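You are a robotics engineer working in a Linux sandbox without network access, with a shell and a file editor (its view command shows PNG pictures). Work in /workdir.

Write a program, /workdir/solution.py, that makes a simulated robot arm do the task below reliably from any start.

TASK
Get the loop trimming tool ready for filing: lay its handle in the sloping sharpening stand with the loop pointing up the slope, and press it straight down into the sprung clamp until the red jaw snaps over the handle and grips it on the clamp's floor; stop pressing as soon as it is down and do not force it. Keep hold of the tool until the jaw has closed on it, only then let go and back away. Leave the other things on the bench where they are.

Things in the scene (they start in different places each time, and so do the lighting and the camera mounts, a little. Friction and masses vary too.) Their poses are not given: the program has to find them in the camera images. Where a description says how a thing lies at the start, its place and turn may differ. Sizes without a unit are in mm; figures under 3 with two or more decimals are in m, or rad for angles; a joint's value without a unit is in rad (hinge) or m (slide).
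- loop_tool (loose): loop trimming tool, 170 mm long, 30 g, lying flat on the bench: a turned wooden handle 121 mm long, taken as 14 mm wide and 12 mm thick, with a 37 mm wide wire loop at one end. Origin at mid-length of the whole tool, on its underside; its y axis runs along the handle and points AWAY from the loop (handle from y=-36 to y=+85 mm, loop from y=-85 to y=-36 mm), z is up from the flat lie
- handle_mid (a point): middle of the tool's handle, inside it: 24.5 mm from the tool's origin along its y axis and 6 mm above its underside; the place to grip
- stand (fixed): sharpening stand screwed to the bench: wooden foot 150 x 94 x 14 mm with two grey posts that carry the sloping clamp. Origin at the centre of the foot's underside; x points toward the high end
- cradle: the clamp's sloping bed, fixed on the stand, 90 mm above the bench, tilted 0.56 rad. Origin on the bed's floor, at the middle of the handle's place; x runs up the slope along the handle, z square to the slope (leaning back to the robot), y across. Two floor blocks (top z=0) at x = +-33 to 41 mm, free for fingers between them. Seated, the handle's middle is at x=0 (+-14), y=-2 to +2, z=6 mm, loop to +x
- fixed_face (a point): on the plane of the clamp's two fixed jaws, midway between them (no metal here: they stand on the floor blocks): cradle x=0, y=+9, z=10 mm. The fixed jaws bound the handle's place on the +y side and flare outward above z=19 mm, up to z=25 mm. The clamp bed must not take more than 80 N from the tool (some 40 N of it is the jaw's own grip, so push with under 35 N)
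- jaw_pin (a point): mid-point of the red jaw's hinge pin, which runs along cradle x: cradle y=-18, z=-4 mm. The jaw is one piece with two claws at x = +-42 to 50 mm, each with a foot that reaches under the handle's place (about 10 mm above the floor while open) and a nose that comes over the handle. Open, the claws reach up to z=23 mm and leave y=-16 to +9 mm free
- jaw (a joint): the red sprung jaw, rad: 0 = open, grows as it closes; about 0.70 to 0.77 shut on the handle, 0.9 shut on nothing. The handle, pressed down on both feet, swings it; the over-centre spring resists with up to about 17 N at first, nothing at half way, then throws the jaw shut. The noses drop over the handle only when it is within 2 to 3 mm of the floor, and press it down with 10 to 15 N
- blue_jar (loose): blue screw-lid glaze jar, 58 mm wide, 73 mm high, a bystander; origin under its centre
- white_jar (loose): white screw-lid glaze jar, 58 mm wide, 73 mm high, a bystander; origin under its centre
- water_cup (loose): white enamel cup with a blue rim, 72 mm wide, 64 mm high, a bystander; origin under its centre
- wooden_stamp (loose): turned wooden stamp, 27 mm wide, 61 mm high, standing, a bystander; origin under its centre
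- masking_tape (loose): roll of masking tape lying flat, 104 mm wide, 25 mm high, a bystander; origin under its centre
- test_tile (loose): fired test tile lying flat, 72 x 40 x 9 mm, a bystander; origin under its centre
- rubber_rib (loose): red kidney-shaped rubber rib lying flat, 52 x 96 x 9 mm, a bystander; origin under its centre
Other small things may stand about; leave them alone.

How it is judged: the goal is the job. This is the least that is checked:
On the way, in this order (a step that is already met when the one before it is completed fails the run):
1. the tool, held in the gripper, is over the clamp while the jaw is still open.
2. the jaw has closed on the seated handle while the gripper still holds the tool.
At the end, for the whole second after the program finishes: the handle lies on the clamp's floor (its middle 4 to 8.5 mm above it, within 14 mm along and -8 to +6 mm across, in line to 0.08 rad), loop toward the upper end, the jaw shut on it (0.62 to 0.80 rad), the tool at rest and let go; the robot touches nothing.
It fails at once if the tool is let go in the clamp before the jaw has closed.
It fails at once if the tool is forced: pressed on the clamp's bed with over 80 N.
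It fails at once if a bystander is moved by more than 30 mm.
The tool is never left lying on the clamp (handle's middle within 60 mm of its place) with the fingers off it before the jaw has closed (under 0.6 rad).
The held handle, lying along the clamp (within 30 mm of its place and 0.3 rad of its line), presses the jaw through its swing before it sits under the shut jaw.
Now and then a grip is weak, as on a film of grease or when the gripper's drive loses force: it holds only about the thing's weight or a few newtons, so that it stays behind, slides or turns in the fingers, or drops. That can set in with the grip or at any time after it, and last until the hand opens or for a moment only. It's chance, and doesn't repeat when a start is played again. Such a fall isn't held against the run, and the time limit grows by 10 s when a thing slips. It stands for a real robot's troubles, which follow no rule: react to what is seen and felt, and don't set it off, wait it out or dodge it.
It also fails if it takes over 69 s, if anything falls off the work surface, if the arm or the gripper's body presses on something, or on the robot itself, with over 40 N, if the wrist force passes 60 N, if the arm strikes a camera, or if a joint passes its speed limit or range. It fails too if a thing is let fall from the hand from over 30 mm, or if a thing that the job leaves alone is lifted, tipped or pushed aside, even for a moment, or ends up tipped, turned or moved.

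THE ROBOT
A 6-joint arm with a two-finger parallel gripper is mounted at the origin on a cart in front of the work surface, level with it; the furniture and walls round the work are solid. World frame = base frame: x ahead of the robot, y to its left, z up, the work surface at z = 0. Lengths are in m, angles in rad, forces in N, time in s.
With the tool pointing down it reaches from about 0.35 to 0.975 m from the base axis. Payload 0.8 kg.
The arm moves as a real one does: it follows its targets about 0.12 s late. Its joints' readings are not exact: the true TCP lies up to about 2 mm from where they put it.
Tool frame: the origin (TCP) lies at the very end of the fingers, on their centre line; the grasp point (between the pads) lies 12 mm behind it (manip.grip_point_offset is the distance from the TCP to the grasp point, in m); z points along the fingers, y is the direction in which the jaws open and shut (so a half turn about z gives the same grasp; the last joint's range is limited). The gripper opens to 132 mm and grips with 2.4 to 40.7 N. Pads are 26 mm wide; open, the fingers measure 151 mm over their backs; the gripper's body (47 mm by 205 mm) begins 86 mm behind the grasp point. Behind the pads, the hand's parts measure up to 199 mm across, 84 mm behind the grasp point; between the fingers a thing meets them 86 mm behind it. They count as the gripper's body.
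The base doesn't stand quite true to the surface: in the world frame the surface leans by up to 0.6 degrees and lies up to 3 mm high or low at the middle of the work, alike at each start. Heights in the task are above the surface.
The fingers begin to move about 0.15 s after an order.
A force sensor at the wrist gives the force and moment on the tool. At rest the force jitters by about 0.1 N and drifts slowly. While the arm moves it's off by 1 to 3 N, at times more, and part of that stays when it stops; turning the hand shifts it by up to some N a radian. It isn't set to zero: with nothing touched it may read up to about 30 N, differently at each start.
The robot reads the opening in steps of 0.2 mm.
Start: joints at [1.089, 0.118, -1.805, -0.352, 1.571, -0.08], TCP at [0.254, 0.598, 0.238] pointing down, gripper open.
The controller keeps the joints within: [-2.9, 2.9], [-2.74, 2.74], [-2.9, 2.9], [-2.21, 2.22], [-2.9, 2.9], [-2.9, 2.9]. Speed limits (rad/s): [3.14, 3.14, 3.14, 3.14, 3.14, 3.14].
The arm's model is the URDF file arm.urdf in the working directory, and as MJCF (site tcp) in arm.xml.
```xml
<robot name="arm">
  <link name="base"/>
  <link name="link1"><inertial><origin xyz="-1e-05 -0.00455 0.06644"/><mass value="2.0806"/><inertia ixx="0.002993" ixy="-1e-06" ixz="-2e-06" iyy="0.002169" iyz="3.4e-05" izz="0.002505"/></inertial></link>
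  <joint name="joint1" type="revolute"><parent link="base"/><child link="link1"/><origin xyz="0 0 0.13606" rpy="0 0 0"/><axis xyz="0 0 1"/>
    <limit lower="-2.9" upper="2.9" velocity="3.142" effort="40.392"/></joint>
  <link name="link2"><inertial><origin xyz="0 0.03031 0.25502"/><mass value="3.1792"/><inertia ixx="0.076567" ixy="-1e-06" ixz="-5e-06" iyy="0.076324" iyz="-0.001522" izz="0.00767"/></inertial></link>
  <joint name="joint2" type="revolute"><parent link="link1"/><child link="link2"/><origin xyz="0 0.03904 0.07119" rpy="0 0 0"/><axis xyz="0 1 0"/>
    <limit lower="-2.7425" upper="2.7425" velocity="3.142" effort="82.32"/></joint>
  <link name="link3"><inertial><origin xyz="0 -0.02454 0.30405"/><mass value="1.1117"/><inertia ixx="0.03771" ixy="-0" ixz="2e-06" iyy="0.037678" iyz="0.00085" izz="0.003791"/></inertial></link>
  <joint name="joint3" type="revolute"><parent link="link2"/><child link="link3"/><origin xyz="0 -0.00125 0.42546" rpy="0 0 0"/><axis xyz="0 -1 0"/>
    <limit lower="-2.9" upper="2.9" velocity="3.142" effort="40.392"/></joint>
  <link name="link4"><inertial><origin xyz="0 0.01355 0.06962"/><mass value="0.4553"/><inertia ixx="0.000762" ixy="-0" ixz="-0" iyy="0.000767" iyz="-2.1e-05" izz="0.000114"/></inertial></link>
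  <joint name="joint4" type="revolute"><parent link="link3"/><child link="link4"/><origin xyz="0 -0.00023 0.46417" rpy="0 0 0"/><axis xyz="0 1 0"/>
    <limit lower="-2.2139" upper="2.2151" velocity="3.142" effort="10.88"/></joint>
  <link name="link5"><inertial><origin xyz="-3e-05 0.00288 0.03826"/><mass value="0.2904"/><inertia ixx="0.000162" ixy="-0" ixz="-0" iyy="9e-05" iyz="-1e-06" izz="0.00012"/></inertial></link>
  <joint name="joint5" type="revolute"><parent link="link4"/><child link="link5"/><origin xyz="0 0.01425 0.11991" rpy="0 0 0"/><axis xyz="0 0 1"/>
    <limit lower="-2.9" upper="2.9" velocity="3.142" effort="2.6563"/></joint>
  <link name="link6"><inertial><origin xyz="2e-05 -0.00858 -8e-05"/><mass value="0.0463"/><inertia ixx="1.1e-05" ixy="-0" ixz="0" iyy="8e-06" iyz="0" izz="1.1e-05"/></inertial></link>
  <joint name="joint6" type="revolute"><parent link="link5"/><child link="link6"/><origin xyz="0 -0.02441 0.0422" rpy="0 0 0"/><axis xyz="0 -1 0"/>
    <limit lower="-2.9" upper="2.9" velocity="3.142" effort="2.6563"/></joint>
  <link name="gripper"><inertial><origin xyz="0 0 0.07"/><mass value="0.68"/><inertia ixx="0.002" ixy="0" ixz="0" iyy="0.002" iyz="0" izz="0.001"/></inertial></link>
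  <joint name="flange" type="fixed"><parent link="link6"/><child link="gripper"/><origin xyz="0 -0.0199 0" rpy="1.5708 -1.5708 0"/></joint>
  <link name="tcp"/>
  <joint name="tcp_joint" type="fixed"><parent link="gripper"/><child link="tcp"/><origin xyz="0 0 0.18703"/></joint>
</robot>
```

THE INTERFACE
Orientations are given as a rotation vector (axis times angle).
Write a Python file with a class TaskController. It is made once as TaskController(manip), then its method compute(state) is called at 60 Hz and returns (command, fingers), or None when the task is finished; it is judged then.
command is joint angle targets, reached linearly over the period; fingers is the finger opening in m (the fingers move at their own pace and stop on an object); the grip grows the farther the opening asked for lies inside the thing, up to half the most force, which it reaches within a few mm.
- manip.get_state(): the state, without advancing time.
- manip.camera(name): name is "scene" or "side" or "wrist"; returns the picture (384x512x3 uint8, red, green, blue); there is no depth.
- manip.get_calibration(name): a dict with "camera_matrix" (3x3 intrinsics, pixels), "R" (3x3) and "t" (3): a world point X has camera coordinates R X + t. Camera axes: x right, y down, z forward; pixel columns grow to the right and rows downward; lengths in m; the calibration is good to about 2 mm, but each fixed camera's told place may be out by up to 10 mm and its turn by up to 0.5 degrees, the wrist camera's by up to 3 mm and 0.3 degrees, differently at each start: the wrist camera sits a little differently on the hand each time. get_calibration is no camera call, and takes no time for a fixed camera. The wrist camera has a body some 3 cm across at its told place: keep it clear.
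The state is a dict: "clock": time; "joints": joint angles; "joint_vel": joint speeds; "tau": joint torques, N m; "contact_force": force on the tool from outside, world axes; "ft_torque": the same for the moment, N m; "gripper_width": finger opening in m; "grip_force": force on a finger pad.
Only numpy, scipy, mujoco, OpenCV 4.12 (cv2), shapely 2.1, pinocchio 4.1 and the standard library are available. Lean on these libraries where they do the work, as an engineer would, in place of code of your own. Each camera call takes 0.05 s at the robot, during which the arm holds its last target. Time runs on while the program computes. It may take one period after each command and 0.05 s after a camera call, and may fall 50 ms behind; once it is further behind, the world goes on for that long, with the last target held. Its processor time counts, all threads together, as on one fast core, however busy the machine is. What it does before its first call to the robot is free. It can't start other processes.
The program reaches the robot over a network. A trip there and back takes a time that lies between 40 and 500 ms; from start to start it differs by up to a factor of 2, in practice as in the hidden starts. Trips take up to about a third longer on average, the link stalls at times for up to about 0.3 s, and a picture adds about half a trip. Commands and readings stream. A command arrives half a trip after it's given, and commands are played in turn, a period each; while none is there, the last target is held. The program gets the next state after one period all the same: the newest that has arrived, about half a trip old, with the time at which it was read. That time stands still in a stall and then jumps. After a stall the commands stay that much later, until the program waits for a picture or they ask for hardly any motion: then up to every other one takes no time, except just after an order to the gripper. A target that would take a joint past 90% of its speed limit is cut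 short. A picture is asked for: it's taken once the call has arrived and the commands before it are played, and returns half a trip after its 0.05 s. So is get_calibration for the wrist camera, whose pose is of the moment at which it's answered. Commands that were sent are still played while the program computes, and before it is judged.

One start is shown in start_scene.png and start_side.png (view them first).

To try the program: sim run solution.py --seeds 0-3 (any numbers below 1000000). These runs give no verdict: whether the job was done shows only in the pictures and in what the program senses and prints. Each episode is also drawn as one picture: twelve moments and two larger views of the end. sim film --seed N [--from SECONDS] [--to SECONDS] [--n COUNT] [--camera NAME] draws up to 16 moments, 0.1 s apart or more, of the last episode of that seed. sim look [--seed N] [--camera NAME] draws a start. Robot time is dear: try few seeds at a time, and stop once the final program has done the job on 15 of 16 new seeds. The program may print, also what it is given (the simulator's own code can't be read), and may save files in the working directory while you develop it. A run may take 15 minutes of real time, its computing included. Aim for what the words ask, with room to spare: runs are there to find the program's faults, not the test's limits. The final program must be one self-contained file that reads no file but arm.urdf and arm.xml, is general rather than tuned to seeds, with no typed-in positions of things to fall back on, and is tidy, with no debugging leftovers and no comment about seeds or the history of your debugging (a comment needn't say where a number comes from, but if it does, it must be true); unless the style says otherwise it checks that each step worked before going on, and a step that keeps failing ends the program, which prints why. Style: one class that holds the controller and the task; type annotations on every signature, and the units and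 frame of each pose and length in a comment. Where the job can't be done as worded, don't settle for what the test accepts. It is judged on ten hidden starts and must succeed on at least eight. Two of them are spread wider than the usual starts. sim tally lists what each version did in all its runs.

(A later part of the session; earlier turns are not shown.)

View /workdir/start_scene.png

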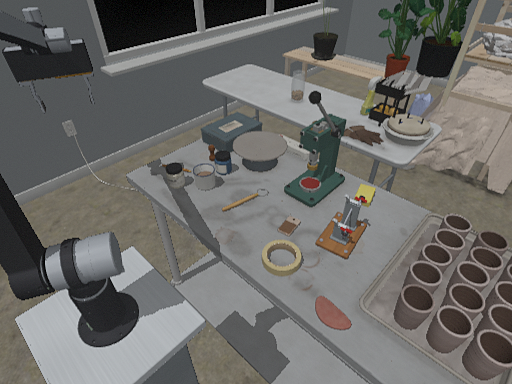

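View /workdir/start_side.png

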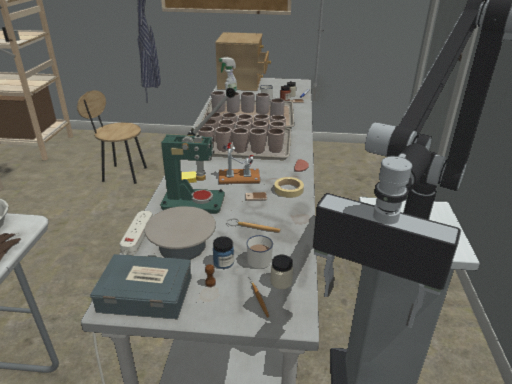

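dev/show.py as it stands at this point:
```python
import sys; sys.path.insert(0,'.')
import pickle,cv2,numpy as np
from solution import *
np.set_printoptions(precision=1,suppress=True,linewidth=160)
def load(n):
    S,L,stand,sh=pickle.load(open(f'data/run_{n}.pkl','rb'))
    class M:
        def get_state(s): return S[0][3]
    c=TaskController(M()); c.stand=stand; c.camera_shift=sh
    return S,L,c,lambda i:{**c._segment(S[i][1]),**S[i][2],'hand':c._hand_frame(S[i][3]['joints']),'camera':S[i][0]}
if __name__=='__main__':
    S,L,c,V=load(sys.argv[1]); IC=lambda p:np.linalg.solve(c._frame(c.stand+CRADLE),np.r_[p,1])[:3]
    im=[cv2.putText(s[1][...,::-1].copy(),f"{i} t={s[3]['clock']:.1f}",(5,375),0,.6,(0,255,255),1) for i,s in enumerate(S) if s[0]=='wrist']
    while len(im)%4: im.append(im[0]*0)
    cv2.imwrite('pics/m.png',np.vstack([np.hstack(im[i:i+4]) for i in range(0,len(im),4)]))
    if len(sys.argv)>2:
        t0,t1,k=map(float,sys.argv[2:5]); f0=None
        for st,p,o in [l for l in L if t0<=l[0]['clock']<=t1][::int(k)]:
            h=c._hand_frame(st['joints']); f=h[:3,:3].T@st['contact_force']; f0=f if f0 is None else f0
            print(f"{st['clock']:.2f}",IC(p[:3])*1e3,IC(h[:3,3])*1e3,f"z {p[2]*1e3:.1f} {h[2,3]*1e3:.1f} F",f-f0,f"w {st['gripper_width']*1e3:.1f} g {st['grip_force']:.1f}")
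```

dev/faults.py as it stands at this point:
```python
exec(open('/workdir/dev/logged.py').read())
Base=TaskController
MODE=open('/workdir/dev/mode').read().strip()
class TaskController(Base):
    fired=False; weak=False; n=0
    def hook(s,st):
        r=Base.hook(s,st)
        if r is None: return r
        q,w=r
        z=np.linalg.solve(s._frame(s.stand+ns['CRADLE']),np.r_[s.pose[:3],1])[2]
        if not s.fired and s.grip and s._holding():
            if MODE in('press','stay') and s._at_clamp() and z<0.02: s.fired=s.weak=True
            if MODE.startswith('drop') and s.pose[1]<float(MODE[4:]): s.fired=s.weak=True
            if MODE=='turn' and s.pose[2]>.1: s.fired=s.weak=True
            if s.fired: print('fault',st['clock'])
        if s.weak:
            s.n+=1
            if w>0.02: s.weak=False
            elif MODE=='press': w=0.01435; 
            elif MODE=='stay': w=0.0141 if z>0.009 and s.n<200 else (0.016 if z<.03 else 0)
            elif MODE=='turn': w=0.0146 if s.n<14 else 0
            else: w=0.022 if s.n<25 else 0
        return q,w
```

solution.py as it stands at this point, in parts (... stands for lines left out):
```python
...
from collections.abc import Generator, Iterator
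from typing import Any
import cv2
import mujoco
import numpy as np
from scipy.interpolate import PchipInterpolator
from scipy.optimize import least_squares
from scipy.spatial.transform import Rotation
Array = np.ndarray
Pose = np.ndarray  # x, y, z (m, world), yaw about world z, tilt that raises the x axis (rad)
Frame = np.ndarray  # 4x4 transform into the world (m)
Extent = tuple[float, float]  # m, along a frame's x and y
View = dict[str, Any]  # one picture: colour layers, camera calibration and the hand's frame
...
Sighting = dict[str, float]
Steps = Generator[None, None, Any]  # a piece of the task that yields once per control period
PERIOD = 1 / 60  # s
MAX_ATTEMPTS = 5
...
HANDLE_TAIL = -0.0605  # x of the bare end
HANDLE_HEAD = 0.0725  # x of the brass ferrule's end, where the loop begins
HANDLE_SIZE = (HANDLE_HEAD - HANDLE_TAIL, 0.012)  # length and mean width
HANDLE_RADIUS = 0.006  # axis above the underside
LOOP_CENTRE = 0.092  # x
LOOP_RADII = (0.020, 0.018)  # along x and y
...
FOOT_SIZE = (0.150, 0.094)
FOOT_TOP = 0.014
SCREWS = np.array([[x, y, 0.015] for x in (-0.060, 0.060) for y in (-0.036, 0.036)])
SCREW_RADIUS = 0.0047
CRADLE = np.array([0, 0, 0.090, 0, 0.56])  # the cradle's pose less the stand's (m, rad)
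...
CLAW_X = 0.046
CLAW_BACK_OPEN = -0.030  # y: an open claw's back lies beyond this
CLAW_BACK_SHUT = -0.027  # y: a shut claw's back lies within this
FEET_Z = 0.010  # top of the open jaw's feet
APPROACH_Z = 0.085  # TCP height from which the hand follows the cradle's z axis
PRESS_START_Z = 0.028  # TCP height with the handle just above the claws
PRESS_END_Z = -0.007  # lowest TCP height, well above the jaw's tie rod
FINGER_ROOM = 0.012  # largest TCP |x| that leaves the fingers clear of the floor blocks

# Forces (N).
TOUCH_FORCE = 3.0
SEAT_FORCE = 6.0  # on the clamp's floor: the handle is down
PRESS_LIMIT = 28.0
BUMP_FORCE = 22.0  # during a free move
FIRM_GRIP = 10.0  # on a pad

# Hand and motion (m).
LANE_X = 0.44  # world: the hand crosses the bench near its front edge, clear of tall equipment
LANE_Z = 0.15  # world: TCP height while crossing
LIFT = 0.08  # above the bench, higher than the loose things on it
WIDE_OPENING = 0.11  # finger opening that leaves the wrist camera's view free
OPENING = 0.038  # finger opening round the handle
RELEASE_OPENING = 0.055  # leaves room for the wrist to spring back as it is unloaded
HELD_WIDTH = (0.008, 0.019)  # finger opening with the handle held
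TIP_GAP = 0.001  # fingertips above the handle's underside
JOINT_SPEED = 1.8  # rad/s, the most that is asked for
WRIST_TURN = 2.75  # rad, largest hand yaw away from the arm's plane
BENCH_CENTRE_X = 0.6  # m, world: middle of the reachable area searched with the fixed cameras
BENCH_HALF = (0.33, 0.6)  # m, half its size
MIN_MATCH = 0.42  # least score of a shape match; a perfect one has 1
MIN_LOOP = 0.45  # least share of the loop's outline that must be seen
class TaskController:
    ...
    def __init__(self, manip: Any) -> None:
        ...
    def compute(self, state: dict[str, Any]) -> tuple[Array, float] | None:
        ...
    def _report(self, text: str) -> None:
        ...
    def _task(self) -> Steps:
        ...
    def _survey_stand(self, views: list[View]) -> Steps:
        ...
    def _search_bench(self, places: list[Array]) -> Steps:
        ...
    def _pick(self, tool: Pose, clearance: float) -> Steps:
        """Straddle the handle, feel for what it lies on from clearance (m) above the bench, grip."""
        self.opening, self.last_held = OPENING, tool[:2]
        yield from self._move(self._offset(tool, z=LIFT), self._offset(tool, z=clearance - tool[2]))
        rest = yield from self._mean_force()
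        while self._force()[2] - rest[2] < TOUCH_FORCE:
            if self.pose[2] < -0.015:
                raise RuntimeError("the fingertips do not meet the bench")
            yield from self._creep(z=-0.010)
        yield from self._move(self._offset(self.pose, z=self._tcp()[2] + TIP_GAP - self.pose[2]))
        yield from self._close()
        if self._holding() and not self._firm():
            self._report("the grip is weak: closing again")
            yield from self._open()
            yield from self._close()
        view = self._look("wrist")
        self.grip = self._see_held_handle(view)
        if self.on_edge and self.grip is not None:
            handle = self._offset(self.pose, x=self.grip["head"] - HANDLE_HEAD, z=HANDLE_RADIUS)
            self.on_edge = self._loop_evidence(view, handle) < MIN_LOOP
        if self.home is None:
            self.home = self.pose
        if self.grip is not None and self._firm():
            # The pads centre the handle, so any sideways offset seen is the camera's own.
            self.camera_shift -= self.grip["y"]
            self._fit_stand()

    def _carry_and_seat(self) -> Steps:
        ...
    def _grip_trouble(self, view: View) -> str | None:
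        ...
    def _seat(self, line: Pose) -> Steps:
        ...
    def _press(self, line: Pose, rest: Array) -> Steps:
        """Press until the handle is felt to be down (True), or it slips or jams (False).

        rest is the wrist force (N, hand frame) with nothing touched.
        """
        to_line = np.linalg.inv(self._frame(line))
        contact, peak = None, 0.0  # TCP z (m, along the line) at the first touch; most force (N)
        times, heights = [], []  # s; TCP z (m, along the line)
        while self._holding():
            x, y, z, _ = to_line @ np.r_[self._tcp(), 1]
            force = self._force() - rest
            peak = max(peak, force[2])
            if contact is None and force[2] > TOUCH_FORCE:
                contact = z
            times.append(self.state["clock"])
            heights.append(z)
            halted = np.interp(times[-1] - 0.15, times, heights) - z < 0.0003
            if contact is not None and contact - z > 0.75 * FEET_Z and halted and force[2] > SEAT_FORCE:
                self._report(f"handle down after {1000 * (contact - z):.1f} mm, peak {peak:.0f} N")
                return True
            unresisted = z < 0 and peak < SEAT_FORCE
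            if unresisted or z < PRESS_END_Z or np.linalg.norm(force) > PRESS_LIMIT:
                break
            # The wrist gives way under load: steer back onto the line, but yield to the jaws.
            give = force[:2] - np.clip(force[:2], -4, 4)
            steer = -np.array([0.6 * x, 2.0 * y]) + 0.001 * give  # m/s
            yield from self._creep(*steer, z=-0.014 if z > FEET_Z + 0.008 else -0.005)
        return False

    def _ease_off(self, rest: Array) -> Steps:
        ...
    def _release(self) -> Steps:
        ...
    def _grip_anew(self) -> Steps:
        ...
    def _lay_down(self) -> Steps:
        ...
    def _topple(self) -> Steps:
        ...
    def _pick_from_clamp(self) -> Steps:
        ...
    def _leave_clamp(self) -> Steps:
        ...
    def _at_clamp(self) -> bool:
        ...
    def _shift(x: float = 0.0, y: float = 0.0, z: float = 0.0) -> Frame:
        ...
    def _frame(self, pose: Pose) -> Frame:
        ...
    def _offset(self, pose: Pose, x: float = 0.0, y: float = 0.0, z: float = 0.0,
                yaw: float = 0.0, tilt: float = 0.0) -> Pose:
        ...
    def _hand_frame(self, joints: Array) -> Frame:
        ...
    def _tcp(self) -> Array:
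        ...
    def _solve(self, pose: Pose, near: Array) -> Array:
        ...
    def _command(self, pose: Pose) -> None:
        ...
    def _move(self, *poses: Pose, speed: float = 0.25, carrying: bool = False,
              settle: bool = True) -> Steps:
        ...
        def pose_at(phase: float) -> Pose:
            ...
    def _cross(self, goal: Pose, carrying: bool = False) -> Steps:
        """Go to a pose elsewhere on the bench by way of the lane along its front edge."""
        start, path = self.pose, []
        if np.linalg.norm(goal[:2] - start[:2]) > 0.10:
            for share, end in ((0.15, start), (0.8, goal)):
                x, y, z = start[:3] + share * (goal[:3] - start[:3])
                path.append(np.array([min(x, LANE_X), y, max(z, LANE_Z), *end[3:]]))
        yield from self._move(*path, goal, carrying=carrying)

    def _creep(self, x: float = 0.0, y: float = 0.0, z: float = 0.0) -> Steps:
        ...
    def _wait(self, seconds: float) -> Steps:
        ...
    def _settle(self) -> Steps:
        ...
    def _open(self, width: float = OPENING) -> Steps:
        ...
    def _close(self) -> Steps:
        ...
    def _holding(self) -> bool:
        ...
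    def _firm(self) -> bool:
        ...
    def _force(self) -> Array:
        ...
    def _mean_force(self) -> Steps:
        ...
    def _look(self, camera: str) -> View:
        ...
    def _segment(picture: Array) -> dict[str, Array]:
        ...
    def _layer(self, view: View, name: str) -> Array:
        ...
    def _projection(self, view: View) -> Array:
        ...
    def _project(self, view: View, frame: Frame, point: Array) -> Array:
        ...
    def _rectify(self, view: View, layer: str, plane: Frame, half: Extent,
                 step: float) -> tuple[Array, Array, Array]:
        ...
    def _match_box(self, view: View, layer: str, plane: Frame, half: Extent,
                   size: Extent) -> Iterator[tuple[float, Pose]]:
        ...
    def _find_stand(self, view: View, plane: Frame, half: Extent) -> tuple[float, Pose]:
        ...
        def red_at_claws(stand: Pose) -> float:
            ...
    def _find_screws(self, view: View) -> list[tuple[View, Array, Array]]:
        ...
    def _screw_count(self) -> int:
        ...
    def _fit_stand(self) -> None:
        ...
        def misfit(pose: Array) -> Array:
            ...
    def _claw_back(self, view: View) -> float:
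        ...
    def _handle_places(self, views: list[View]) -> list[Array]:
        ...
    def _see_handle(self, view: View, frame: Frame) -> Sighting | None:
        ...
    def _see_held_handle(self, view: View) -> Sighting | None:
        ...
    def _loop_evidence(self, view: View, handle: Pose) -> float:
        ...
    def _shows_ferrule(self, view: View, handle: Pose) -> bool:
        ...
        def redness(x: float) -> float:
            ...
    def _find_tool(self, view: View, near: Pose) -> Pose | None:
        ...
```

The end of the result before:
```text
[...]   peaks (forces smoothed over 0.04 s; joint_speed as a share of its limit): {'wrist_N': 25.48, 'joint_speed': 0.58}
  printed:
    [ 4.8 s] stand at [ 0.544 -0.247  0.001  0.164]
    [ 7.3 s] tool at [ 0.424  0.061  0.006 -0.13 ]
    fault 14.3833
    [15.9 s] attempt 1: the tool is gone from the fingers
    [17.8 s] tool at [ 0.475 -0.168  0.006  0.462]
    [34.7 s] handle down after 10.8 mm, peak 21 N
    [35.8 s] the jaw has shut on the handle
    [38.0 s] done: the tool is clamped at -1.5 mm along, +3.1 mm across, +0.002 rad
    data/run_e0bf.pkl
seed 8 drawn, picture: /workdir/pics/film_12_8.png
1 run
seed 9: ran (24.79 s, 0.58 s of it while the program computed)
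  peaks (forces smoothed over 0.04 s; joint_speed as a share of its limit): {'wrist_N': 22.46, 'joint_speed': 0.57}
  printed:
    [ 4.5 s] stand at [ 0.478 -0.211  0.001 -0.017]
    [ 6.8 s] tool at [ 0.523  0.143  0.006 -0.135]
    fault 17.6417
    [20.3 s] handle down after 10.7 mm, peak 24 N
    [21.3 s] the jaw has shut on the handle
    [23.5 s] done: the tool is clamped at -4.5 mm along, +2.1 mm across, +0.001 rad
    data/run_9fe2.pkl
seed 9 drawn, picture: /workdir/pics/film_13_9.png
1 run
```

```bash
cd /workdir; python dev/show.py 9fe2 17.6 22.5 7 | cut -c1-140; python dev/show.py e0bf 31.5 37 8
```

View /workdir/pics/m.png

```text
17.62 [ 1.  -0.1 20.1] [ 0.1  0.5 23.3] z 108.5 110.8 F [0. 0. 0.] w 14.0 g 20.3
17.74 [ 1.  -0.2 18.4] [ 0.7  0.1 21.7] z 107.2 109.8 F [ 0.3 -0.1  0.2] w 14.0 g 20.3
17.86 [ 1.  -0.2 16.8] [ 0.9 -0.1 20.1] z 105.8 108.5 F [-0.1 -0.2  0.1] w 14.0 g 20.3
17.98 [ 1.  -0.2 15.2] [ 1.  -0.2 18.5] z 104.4 107.2 F [ 0.3  0.3 -0.1] w 14.0 g 19.6
18.08 [ 1.  -0.1 14.1] [ 1.5 -0.3 17.3] z 103.5 106.5 F [-0.2  0.1  2. ] w 14.3 g 1.2
18.21 [ 0.9 -0.  13.6] [ 2.7 -0.4 16.4] z 103.0 106.3 F [-1.1  1.1  6.8] w 14.5 g 3.8
18.32 [ 0.8  0.1 13. ] [ 3.2 -0.3 15.9] z 102.4 106.2 F [-1.8  2.  10.1] w 14.5 g 5.8
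18.44 [ 0.6  0.1 12.4] [ 3.6 -0.3 15.7] z 101.8 106.2 F [-1.9  2.2 11.7] w 14.5 g 6.7
18.55 [ 0.4  0.2 11.8] [ 3.9 -0.3 15.5] z 101.2 106.2 F [-2.4  2.6 13. ] w 14.5 g 7.5
18.68 [ 0.2  0.3 11.2] [ 4.2 -0.2 15.3] z 100.6 106.2 F [-2.6  2.9 14.7] w 14.5 g 8.5
18.78 [-0.   0.3 10.6] [ 4.5 -0.2 15.1] z 100.0 106.2 F [-2.7  3.  16. ] w 14.5 g 9.3
18.91 [-0.3  0.3 10.1] [ 4.8 -0.1 15. ] z 99.4 106.2 F [-3.1  3.8 17.9] w 14.5 g 10.3
19.02 [-0.6  0.3  9.5] [ 5.2 -0.  14.8] z 98.7 106.3 F [-3.3  3.9 19.6] w 14.5 g 11.1
19.14 [-0.9  0.3  8.9] [ 5.7  0.1 14.7] z 98.1 106.5 F [-3.5  3.3 20.6] w 14.5 g 11.8
19.26 [-1.2  0.3  8.3] [ 6.4  0.2 14.6] z 97.4 106.8 F [-3.2  3.8 20.1] w 14.5 g 11.7
19.38 [-1.6  0.2  7.7] [ 7.   0.3 14.6] z 96.7 107.1 F [-3.   3.7 20.2] w 14.5 g 11.8
19.49 [-2.1  0.1  7.1] [ 7.5  0.5 14.5] z 95.9 107.3 F [-3.2  3.7 21.1] w 14.5 g 12.4
19.60 [-2.5  0.   6.6] [ 7.8  0.6 14.4] z 95.2 107.3 F [-3.6  4.1 22.8] w 14.7 g 12.9
19.72 [-3.  -0.1  6. ] [ 7.8  1.2 13.8] z 94.4 106.9 F [-3.3  4.6 22.4] w 14.7 g 12.8
19.83 [-3.5 -0.4  5.4] [ 7.8  2.  12.9] z 93.7 106.1 F [-2.2  4.3 19.9] w 14.5 g 12.0
19.96 [-4.  -0.9  4.8] [ 7.9  2.5 11.9] z 92.9 105.3 F [-0.9  3.5 16.4] w 14.5 g 11.3
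20.07 [-4.4 -1.5  4.2] [7.2 2.4 9.5] z 92.2 102.9 F [2.  1.8 7.6] w 14.5 g 10.6
20.18 [-4.6 -2.1  3.6] [2.3 2.5 6.4] z 91.6 97.6 F [-2.5  3.4 11.1] w 14.5 g 10.3
20.31 [-4.5 -2.4  3.3] [2.4 2.5 6.4] z 91.4 97.7 F [-2.   3.4 13.2] w 14.5 g 10.4
20.42 [0.2 0.9 5.3] [2.6 2.4 6.1] z 95.6 97.6 F [-2.4  4.7 15.4] w 14.5 g 10.1
20.53 [2.5 2.5 6.5] [2.8 2.5 5.9] z 97.8 97.5 F [-1.9  3.4 14.4] w 14.5 g 9.4
20.66 [2.5 2.5 7.4] [2.8 2.5 5.9] z 98.6 97.5 F [-1.8  2.2 12.1] w 14.5 g 9.0
20.77 [2.5 2.5 8.3] [2.7 2.5 6. ] z 99.4 97.5 F [-0.5  1.2  6.8] w 14.5 g 8.8
20.86 [2.5 2.5 8.6] [2.7 2.5 6.1] z 99.6 97.6 F [0.8 0.7 3.6] w 14.5 g 8.8
21.00 [2.5 2.5 8.6] [2.4 2.6 6.5] z 99.6 97.8 F [ 1.8 -0.8 -1.2] w 14.5 g 8.7
21.34 [2.5 2.5 8.6] [2.  2.6 7.3] z 99.6 98.3 F [ 0.7 -1.4 -3. ] w 14.5 g 8.7
21.46 [2.5 2.5 8.6] [2.  2.6 7.6] z 99.6 98.5 F [ 0.  -0.9 -3.2] w 14.5 g 8.6
21.57 [2.5 2.5 8.6] [4.5 3.4 9.1] z 99.6 101.0 F [0.1 0.3 0.9] w 20.3 g 0.0
21.68 [2.5 2.5 8.6] [4.1 2.6 9.3] z 99.6 101.1 F [-0.3 -0.1  0.2] w 40.1 g 0.0
21.81 [2.5 2.5 8.6] [5.2 2.  9.9] z 99.6 102.2 F [ 0.8 -0.   0.9] w 53.7 g 0.0
21.93 [ 2.5  2.5 10. ] [4.9 1.9 9.9] z 100.8 102.0 F [0.4 0.4 0.8] w 54.9 g 0.0
22.04 [ 2.5  2.5 14.5] [4.  2.3 9.9] z 104.6 101.5 F [-0.  -0.1  0.1] w 55.1 g 0.0
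22.16 [ 2.5  2.5 22.5] [ 3.7  2.4 12.1] z 111.4 103.2 F [ 0.6 -0.   0.3] w 55.1 g 0.0
22.27 [ 2.5  2.5 33.6] [ 2.7  2.4 17.2] z 120.8 107.0 F [-0.1  0.   0.6] w 55.1 g 0.0
22.39 [ 2.5  2.5 46.4] [ 2.6  2.2 26.1] z 131.6 114.5 F [0.1 0.4 0.6] w 55.1 g 0.0
22.50 [ 2.5  2.5 59.3] [ 2.6  2.3 36.9] z 142.5 123.7 F [0.3 0.9 0.2] w 55.1 g 0.0
31.51 [ 1.   0.  11.1] [ 1.   0.  12.1] z 100.6 101.5 F [0. 0. 0.] w 14.0 g 20.3
31.65 [ 1.   0.  10.4] [ 1.   0.  11.4] z 100.1 100.9 F [-0.  -0.1  0.4] w 14.0 g 20.3
31.78 [1.  0.  9.7] [ 1.   0.  10.7] z 99.5 100.3 F [-0.  -0.3  0.3] w 14.0 g 20.3
31.93 [1.  0.1 9.1] [ 1.1 -0.4 10.3] z 98.9 100.1 F [-0.3  0.1  1.7] w 14.0 g 20.3
32.05 [1.  0.2 8.4] [ 1.3 -0.8 10.1] z 98.4 100.0 F [-0.8  0.4  3.6] w 14.0 g 20.3
32.18 [0.9 0.5 7.7] [ 1.5 -1.3  9.9] z 97.8 100.0 F [-1.1  1.4  6.3] w 14.0 g 20.3
32.32 [0.9 0.9 7.1] [ 1.8 -1.7  9.8] z 97.2 100.0 F [-1.3  1.4  9.2] w 14.0 g 20.3
32.44 [0.8 1.4 6.4] [ 2.  -2.1  9.7] z 96.6 100.1 F [-1.7  1.1 10.5] w 14.0 g 20.3
32.58 [0.7 2.  5.7] [ 2.2 -2.3  9.7] z 96.0 100.1 F [-2.4  2.2 12.2] w 14.0 g 20.3
32.72 [0.6 2.7 5.1] [ 2.4 -2.6  9.6] z 95.4 100.1 F [-2.8  2.  14. ] w 14.0 g 20.3
32.85 [0.5 3.5 4.4] [ 2.6 -3.1  9.6] z 94.7 100.3 F [-2.9  1.5 14.5] w 14.0 g 20.3
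32.98 [0.3 4.3 3.7] [ 2.9 -3.4  9.5] z 94.1 100.3 F [-3.1  1.8 16.1] w 14.0 g 20.3
33.12 [0.2 5.3 3.1] [ 3.1 -3.7  9.5] z 93.4 100.4 F [-3.3  2.  17.2] w 14.0 g 20.3
33.25 [0.  6.3 2.4] [ 3.3 -3.9  9.5] z 92.8 100.5 F [-3.7  1.8 18.3] w 14.0 g 20.3
33.38 [-0.2  7.4  1.7] [ 3.6 -4.3  9.5] z 92.1 100.7 F [-3.9  2.  18.9] w 14.0 g 20.3
33.52 [-0.4  8.5  1.1] [ 3.9 -4.5  9.4] z 91.4 100.8 F [-4.4  1.8 20. ] w 14.0 g 20.3
33.65 [-0.7  9.8  0.4] [ 4.2 -4.7  9.4] z 90.7 100.9 F [-4.7  1.6 20.6] w 14.0 g 20.3
33.78 [-1.  11.1 -0.3] [ 4.5 -4.7  9.2] z 90.0 101.0 F [-4.7  1.2 20.5] w 14.0 g 20.3
33.92 [-1.4 12.2 -0.9] [ 4.7 -3.9  8.3] z 89.2 100.3 F [-3.8  0.4 17.1] w 14.0 g 20.3
34.05 [-1.7 13.  -1.6] [ 4.7 -2.1  6.6] z 88.5 98.9 F [-1.6 -2.  10.5] w 14.0 g 20.3
34.19 [-2.  12.9 -2.3] [4.8 3.  3.5] z 87.8 96.2 F [ 0.8 -1.5  3.7] w 14.0 g 20.3
34.32 [-2.1 12.  -2.9] [0.1 3.4 0.9] z 87.2 91.6 F [ 1.8 -6.8 -1. ] w 14.0 g 20.3
34.45 [-2.  10.9 -3.6] [0.1 3.4 0.6] z 86.6 91.3 F [ 0.4 -4.8  4.4] w 14.0 g 20.3
34.58 [-1.9  9.8 -4.3] [-0.3  3.4 -0.4] z 86.1 90.2 F [ 0.3 -6.3  3.8] w 14.0 g 20.4
34.72 [-1.8  8.7 -4.9] [-0.3  3.4 -0.7] z 85.6 90.0 F [-0.5 -5.1  8.3] w 14.0 g 20.4
34.85 [-0.7  4.9 -1.9] [-0.3  3.4 -0.7] z 88.7 90.0 F [-2.1 -3.2 14.8] w 14.0 g 20.4
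34.98 [-0.3  3.4 -0.4] [-0.3  3.4 -0.8] z 90.2 90.0 F [-2.8 -1.5 16.7] w 14.0 g 20.4
35.12 [-0.3  3.4  0.6] [-0.3  3.4 -0.8] z 91.2 90.0 F [-1.6 -1.4 13.2] w 14.0 g 20.4
35.26 [-0.3  3.4  1.7] [-0.3  3.5 -0.7] z 92.1 90.0 F [-0.1 -2.6  9.1] w 14.0 g 20.3
35.38 [-0.3  3.4  2.1] [-0.3  3.5 -0.7] z 92.4 90.0 F [ 2.2 -4.8  3. ] w 14.0 g 20.3
35.52 [-0.3  3.4  2.1] [-0.3  3.6 -0.6] z 92.4 90.1 F [ 3.1 -6.2 -0.4] w 14.0 g 20.3
35.80 [-0.3  3.4  2.1] [-0.3  3.6 -0.6] z 92.4 90.1 F [ 2.7 -6.2 -0.3] w 14.0 g 20.3
35.98 [-0.3  3.4  2.1] [-0.4  3.9 -0.7] z 92.4 90.0 F [ 2.4 -4.7  1.4] w 14.9 g 2.0
36.11 [-0.3  3.4  2.1] [-1.6 11.1 -3.7] z 92.4 86.7 F [-1.2  0.3  0. ] w 36.6 g 0.0
36.23 [-0.3  3.4  2.1] [ 1.6 12.  -2.4] z 92.4 89.5 F [ 0.4 -0.2  0.8] w 53.3 g 0.0
36.38 [-0.3  3.4  3.3] [ 2.4 10.6 -0.8] z 93.4 91.3 F [ 0.9 -0.2  0.6] w 54.9 g 0.0
36.51 [-0.3  3.4  8.1] [1.4 8.1 0.8] z 97.4 92.2 F [-0.4  0.  -0.1] w 55.1 g 0.0
36.64 [-0.3  3.4 17.2] [1.  4.8 4.8] z 105.2 95.3 F [-0.4 -0.1  0.2] w 55.1 g 0.0
36.77 [-0.3  3.4 29.9] [ 0.8  3.4 12.2] z 115.9 101.5 F [ 0.2 -0.6  0. ] w 55.1 g 0.0
36.91 [-0.3  3.4 44.6] [-0.1  2.9 23.1] z 128.4 110.3 F [-0.1  0.4  0.9] w 55.1 g 0.0
```

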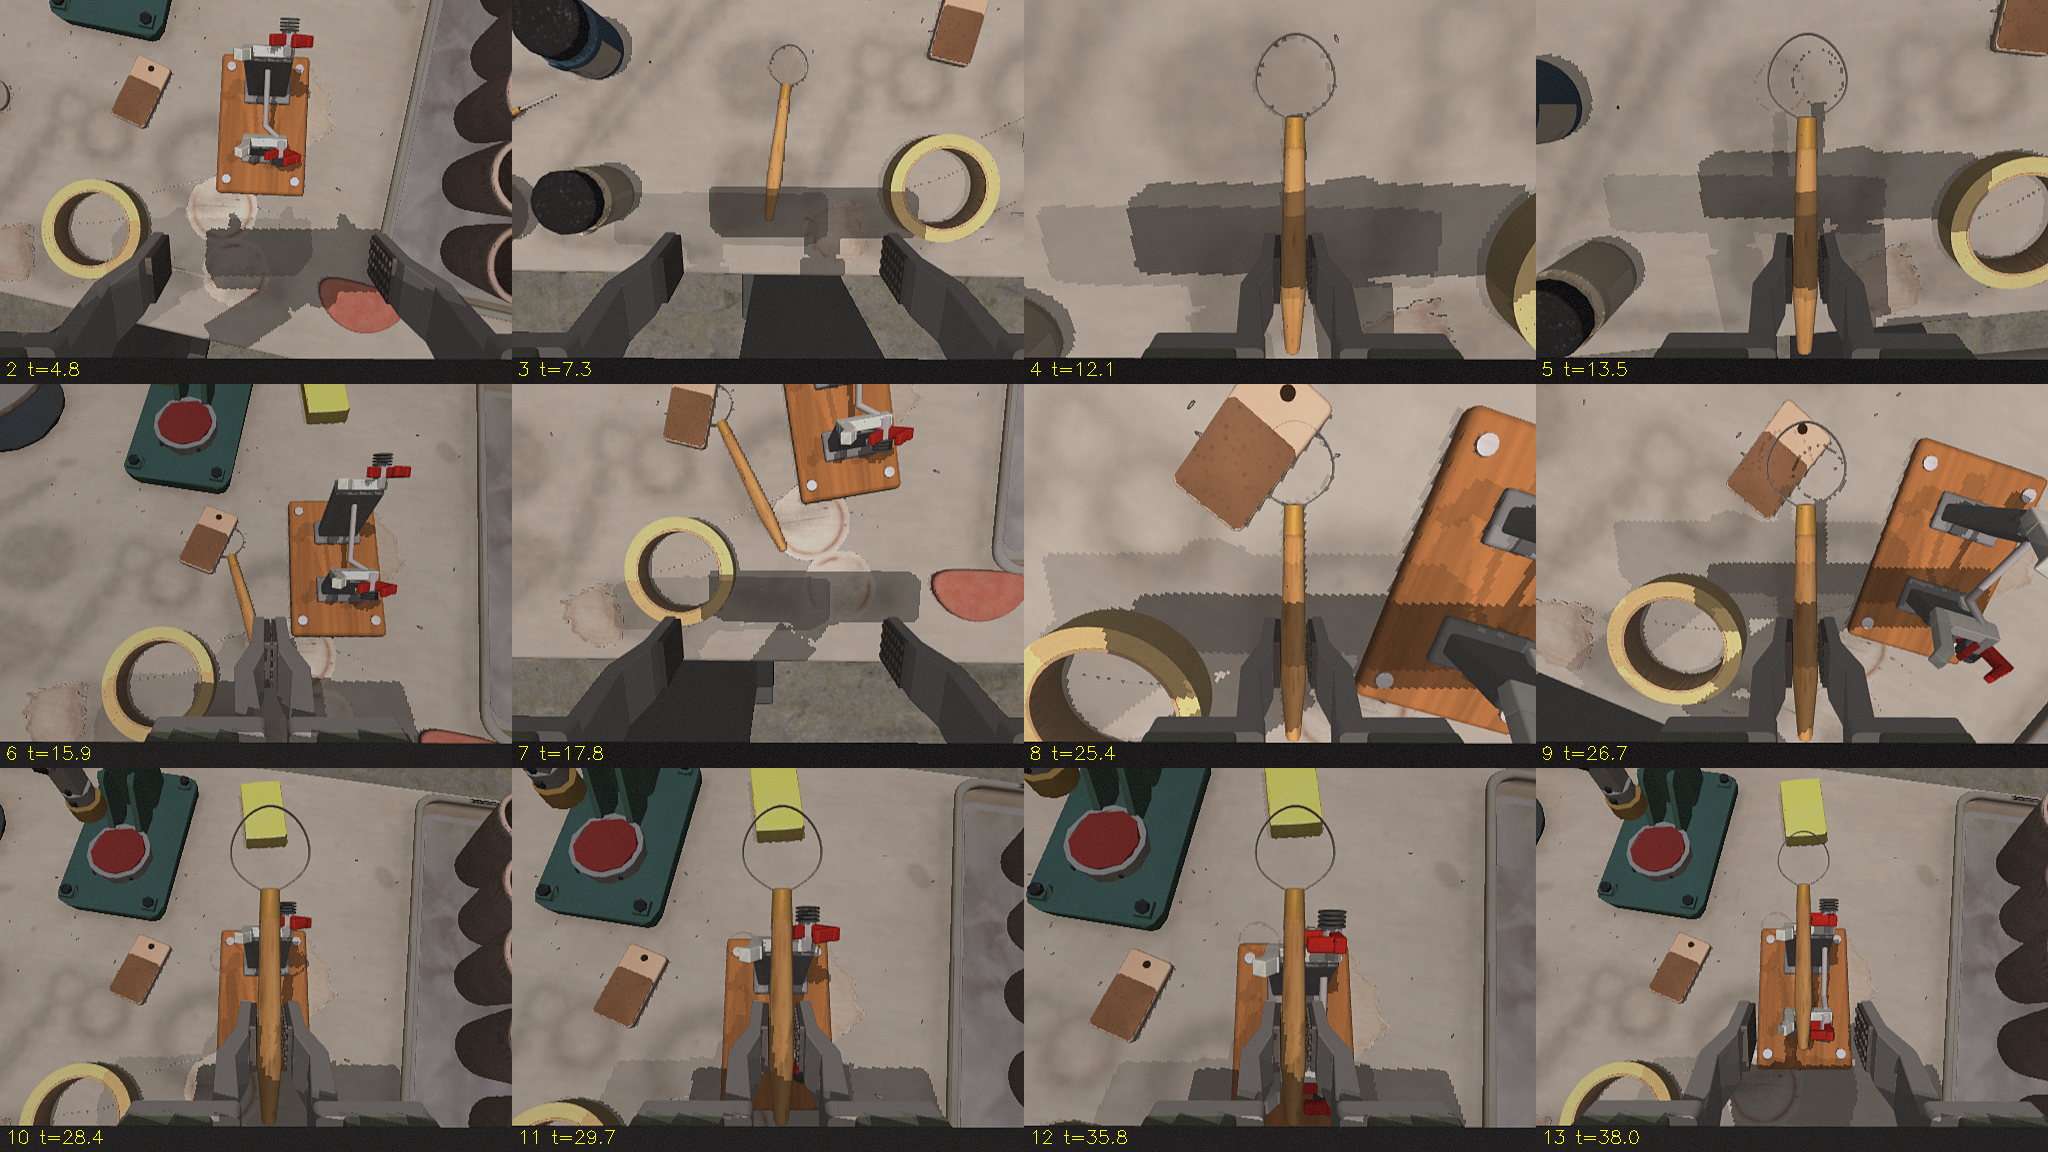

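```bash
cd /workdir; python dev/show.py e0bf 18 28.4 10 | awk '{print}' | cut -c1-130
```

```text
18.00 [-99.8  83.7 132.5] [-101.9   83.8  133.7] z 150.0 149.9 F [0. 0. 0.] w 109.9 g 0.0
18.13 [-84.2  84.7 121.1] [-100.8   83.7  134. ] z 148.6 150.7 F [-0.8  0.   0. ] w 105.5 g 0.0
18.33 [-58.8  86.6  93.8] [-89.   82.7 126.6] z 139.0 150.7 F [-0.5 -0.1  0. ] w 67.3 g 0.0
18.51 [-43.4  88.3  56.3] [-63.5  84.  103.5] z 115.5 144.7 F [-0.3 -1.2  1.8] w 39.9 g 0.0
18.67 [-49.6  88.9  24.8] [-44.8  86.3  69.8] z 85.4 126.1 F [ 3.1 -2.  -0. ] w 38.1 g 0.0
18.84 [-68.6  88.9  -5.5] [-41.9  93.8  31.7] z 49.7 95.3 F [ 2.8 -2.   1.1] w 37.9 g 0.0
19.00 [-78.3  88.9 -20.9] [-50.5  86.7   5.8] z 31.4 68.8 F [ 1.8 -2.4  2.4] w 37.9 g 0.0
19.17 [-79.1  88.9 -22.1] [-68.8  83.8 -15.1] z 30.0 41.4 F [ 0.6 -2.4  0.3] w 37.9 g 0.0
19.33 [-79.1  88.9 -22.1] [-73.8  86.3 -20.6] z 30.0 34.1 F [ 2.1 -2.7  0.1] w 37.9 g 0.0
19.48 [-79.1  88.9 -22.1] [-76.4  86.9 -21.1] z 30.0 32.3 F [ 1.7 -1.9  1. ] w 37.9 g 0.0
19.66 [-79.1  88.9 -22.1] [-78.3  88.  -21.7] z 30.0 30.8 F [ 1.6 -2.   0.9] w 37.9 g 0.0
19.82 [-79.9  88.9 -23.4] [-78.8  88.5 -22. ] z 28.5 30.3 F [ 1.5 -1.8  0.5] w 37.9 g 0.0
19.98 [-80.7  88.9 -24.8] [-79.7  88.7 -23. ] z 26.8 28.9 F [ 1.8 -2.1  0.5] w 37.9 g 0.0
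20.17 [-81.6  88.9 -26.2] [-80.6  88.8 -24.6] z 25.2 27.1 F [ 1.4 -2.   0.4] w 37.9 g 0.0
20.32 [-82.5  88.9 -27.6] [-81.4  89.  -26. ] z 23.5 25.5 F [ 1.5 -2.6  0.9] w 37.9 g 0.0
20.50 [-83.4  88.9 -29.1] [-82.3  89.1 -27.5] z 21.8 23.7 F [ 1.5 -2.   0.8] w 37.9 g 0.0
20.52 [-83.8  88.9 -29.8] [-82.4  89.1 -27.7] z 21.0 23.5 F [ 1.3 -2.1  0.5] w 37.9 g 0.0
20.83 [-84.4  88.9 -30.6] [-83.3  89.  -29.1] z 20.0 21.9 F [ 1.7 -2.1  0.7] w 37.9 g 0.0
21.00 [-85.3  88.9 -32. ] [-83.7  89.1 -29.8] z 18.3 21.1 F [ 1.3 -1.9  0.6] w 37.9 g 0.0
21.17 [-86.1  88.9 -33.4] [-84.2  89.  -30.9] z 16.7 19.9 F [ 1.6 -2.3  0.9] w 37.9 g 0.0
21.32 [-87.   88.9 -34.8] [-85.5  89.2 -32.3] z 15.0 17.9 F [ 1.5 -2.1  0.7] w 37.9 g 0.0
21.49 [-87.9  88.9 -36.3] [-86.3  89.1 -33.7] z 13.3 16.3 F [ 1.5 -2.4  0.3] w 37.9 g 0.0
21.67 [-88.8  88.9 -37.7] [-87.1  89.1 -35.2] z 11.7 14.7 F [ 1.6 -1.8  0.8] w 37.9 g 0.0
21.83 [-89.7  88.9 -39.1] [-88.   89.1 -36.6] z 10.0 13.0 F [ 1.5 -2.   0.5] w 37.9 g 0.0
22.00 [-90.6  88.9 -40.5] [-88.9  89.1 -38. ] z 8.3 11.3 F [ 1.8 -2.   0.7] w 37.9 g 0.0
22.17 [-91.5  88.9 -41.9] [-89.8  89.1 -39.4] z 6.7 9.7 F [ 1.3 -2.4  0.9] w 37.9 g 0.0
22.33 [-92.3  88.9 -43.3] [-90.7  89.1 -40.8] z 5.0 8.0 F [ 1.5 -2.2  0.8] w 37.9 g 0.0
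22.50 [-93.2  88.9 -44.7] [-91.5  89.1 -42.2] z 3.3 6.3 F [ 2.  -2.1  0.4] w 37.9 g 0.0
22.67 [-94.1  88.9 -46.1] [-92.4  89.1 -43.7] z 1.7 4.7 F [ 1.9 -1.9  0.7] w 37.9 g 0.0
22.83 [-95.   88.9 -47.5] [-93.3  89.1 -45.1] z 0.0 3.0 F [ 1.2 -2.2  0.4] w 37.9 g 0.0
23.00 [-95.9  88.9 -49. ] [-94.2  89.1 -46.5] z -1.7 1.3 F [ 1.7 -2.1  0.6] w 37.9 g 0.0
23.17 [-96.8  88.9 -50.4] [-94.7  89.2 -47.7] z -3.3 -0.0 F [ 0.5 -0.9  2.6] w 37.9 g 0.8
23.33 [-94.5  88.9 -46.8] [-94.8  89.1 -48. ] z 0.9 -0.3 F [-7.3  6.2 17.4] w 37.9 g 8.5
23.50 [-94.5  88.9 -46.8] [-94.8  89.1 -48. ] z 0.9 -0.3 F [-8.6  8.4 21.8] w 37.9 g 10.6
23.67 [-94.5  88.9 -46.8] [-94.8  89.1 -47.9] z 0.9 -0.2 F [-1.8  1.6  9.2] w 37.9 g 4.2
23.82 [-94.5  88.9 -46.8] [-94.8  89.1 -47.9] z 0.9 -0.2 F [-1.6  1.1  8.9] w 37.9 g 4.2
23.99 [-94.5  88.9 -46.8] [-94.8  89.1 -47.9] z 0.9 -0.2 F [-1.8  1.2  9.1] w 37.9 g 4.2
24.17 [-94.5  88.9 -46.8] [-94.8  89.1 -47.9] z 0.9 -0.2 F [-1.8  1.2  8.9] w 37.9 g 4.2
24.33 [-94.5  88.9 -46.8] [-94.8  89.1 -47.9] z 0.9 -0.2 F [-1.9  1.2  8.9] w 37.9 g 4.2
24.50 [-94.5  88.9 -46.8] [-94.8  89.1 -47.9] z 0.9 -0.2 F [-1.9  1.4  9. ] w 37.9 g 4.2
24.67 [-94.5  88.9 -46.8] [-94.8  89.1 -47.9] z 0.9 -0.2 F [-1.4  1.1  8.8] w 37.9 g 4.2
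24.82 [-94.5  88.9 -46.8] [-94.5  88.1 -48. ] z 0.9 -0.1 F [ 1.7 -4.5  2.1] w 33.5 g 0.6
25.01 [-94.5  88.9 -46.8] [-95.8  86.4 -47.1] z 0.9 -0.1 F [ 1.7 -4.   2.8] w 14.0 g 20.5
25.18 [-94.5  88.9 -46.7] [-96.1  87.3 -47. ] z 1.0 -0.1 F [ 1.8 -3.5  2.1] w 14.0 g 20.4
25.53 [-90.1  88.9 -39.8] [-96.1  89.  -46.8] z 9.2 0.0 F [ 1.4 -2.6  1. ] w 14.0 g 20.3
25.70 [-75.2  88.9 -15.9] [-93.8  92.1 -42.2] z 37.3 5.2 F [ 2.3 -2.3  0.1] w 14.0 g 20.3
25.87 [-58.8  88.9  10.2] [-85.7  93.  -21.5] z 68.2 27.0 F [ 1.  -2.5  0.4] w 14.0 g 20.3
26.03 [-52.1  88.9  20.8] [-67.3  91.8   4.9] z 80.7 59.1 F [ 3.2 -2.7  0.9] w 14.0 g 20.3
26.06 [-52.   88.9  21. ] [-65.1  91.7   8. ] z 80.9 62.9 F [ 2.4 -2.2  1.4] w 14.0 g 20.3
26.37 [-52.   88.9  21. ] [-56.   90.3  19.9] z 80.9 77.9 F [ 1.9 -1.9 -0.2] w 14.0 g 20.3
26.53 [-52.   88.9  21. ] [-53.8  89.1  20.6] z 80.9 79.6 F [ 1.7 -2.   0.2] w 14.0 g 20.3
26.88 [-50.4  86.2  23. ] [-52.5  89.   20.8] z 83.5 80.5 F [ 1.6 -1.9  0.1] w 14.0 g 20.3
27.04 [-43.3  74.3  31.6] [-49.2  89.2  22.1] z 94.5 83.3 F [ 1.4 -2.2 -0.3] w 14.0 g 20.3
27.21 [-31.   53.6  46.4] [-34.9  78.8  30.8] z 113.6 98.3 F [ 3.  -3.1 -0.7] w 14.0 g 20.3
27.38 [-16.9  30.1  63.3] [-24.2  55.7  46.2] z 135.4 117.1 F [ 2.6 -2.1 -2.1] w 14.0 g 20.3
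27.54 [-5.6 11.  77.1] [-10.9  31.   63.6] z 153.1 138.9 F [ 2.4 -0.8 -1.4] w 14.0 g 20.3
27.71 [ 0.1  1.4 84. ] [-2.1  5.8 81.5] z 162.0 158.7 F [-0.4 -2.3 -1.2] w 14.0 g 20.3
27.88 [ 1.  0. 85.] [ 5.2 -3.7 90. ] z 163.3 169.8 F [ 0.8 -1.1 -1.7] w 14.0 g 20.3
28.04 [ 1.  0. 85.] [ 4.3 -2.5 88.6] z 163.3 168.1 F [ 1.  -0.8 -2.3] w 14.0 g 20.3
28.21 [ 1.  0. 85.] [ 2.4 -1.  86.4] z 163.3 165.3 F [ 1.6 -0.9 -2.4] w 14.0 g 20.3
```

```bash
cd /workdir; python - <<'E'
exec(open('dev/ed.py').read())
rep("yield from self._creep(z=-0.010)","yield from self._creep(z=-0.014 if self.pose[2] > 0.009 else -0.008)")
rep("PRESS_LIMIT = 28.0","PRESS_LIMIT = 30.0")
rep('''            steer = -np.array([0.6 * x, 2.0 * y]) + 0.001 * give  # m/s
''','''            aim = (to_line @ np.r_[self.pose[:3], 1])[:2]
            steer = -np.array([0.6 * x, 2.0 * y]) + 0.001 * give  # m/s
            steer[(np.abs(aim) > STEER_LIMIT) & (steer * aim > 0)] = 0
''')
rep("FINGER_ROOM =","STEER_LIMIT = 0.005  # how far the target may be steered off the line of the press\nFINGER_ROOM =")
rep('''        yield from self._move(*path, goal, carrying=carrying)''','''        elif goal[2] > start[2] + 0.03:
            path.append(np.r_[start[:2], goal[2], start[3:]])
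        yield from self._move(*path, goal, carrying=carrying)''')
save()
s=open('dev/faults.py').read()
s=s.replace("z<0.02: s.fired","z<0.0095: s.fired").replace("elif MODE=='press': w=0.01435; ","elif MODE=='press':\n                s.low=getattr(s,'low',False) or z<-0.0008\n                w=0 if s.low else 0.0152")
s=s.replace("w=0.0141 if z>0.009 and s.n<200 else (0.016 if z<.03 else 0)","w=0.0155 if z<.03 else 0")
s=s.replace("w=0.0146 if s.n<14 else 0","w=0.01445 if s.n<22 else 0")
open('dev/faults.py','w').write(s)
E
echo press > dev/mode; sim run dev/faults.py --seeds 10; echo stay > dev/mode; sim run dev/faults.py --seeds 11
```

```text
seed 10: ran (31.7 s, 0.62 s of it while the program computed)
  peaks (forces smoothed over 0.04 s; joint_speed as a share of its limit): {'wrist_N': 22.25, 'joint_speed': 0.57}
  printed:
    [ 5.1 s] stand at [ 0.513 -0.273 -0.001 -0.101]
    [ 7.7 s] tool at [ 0.454  0.029  0.006 -0.014]
    fault 20.425
    [22.8 s] handle down after 9.5 mm, peak 23 N
    [27.1 s] handle down after 9.9 mm, peak 22 N
    [27.8 s] the jaw has shut on the handle
    [30.4 s] done: the tool is clamped at -3.5 mm along, +2.0 mm across, +0.002 rad
    data/run_ba9b.pkl
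seed 10 drawn, picture: /workdir/pics/film_14_10.png
1 run
seed 11: ran (38.9 s, 1.39 s of it while the program computed)
  peaks (forces smoothed over 0.04 s; joint_speed as a share of its limit): {'wrist_N': 23.22, 'joint_speed': 0.56}
  printed:
    [ 5.0 s] stand at [ 0.459 -0.255 -0.001 -0.026]
    [ 7.5 s] tool at [ 0.464  0.09   0.006 -0.338]
    fault 20.3417
    [22.5 s] handle down after 10.1 mm, peak 23 N
    [26.9 s] attempt 1: the press left the jaw open
    [37.3 s] giving up: the tool is not to be seen
    data/run_d88b.pkl
seed 11 drawn, picture: /workdir/pics/film_15_11.png
1 run
```

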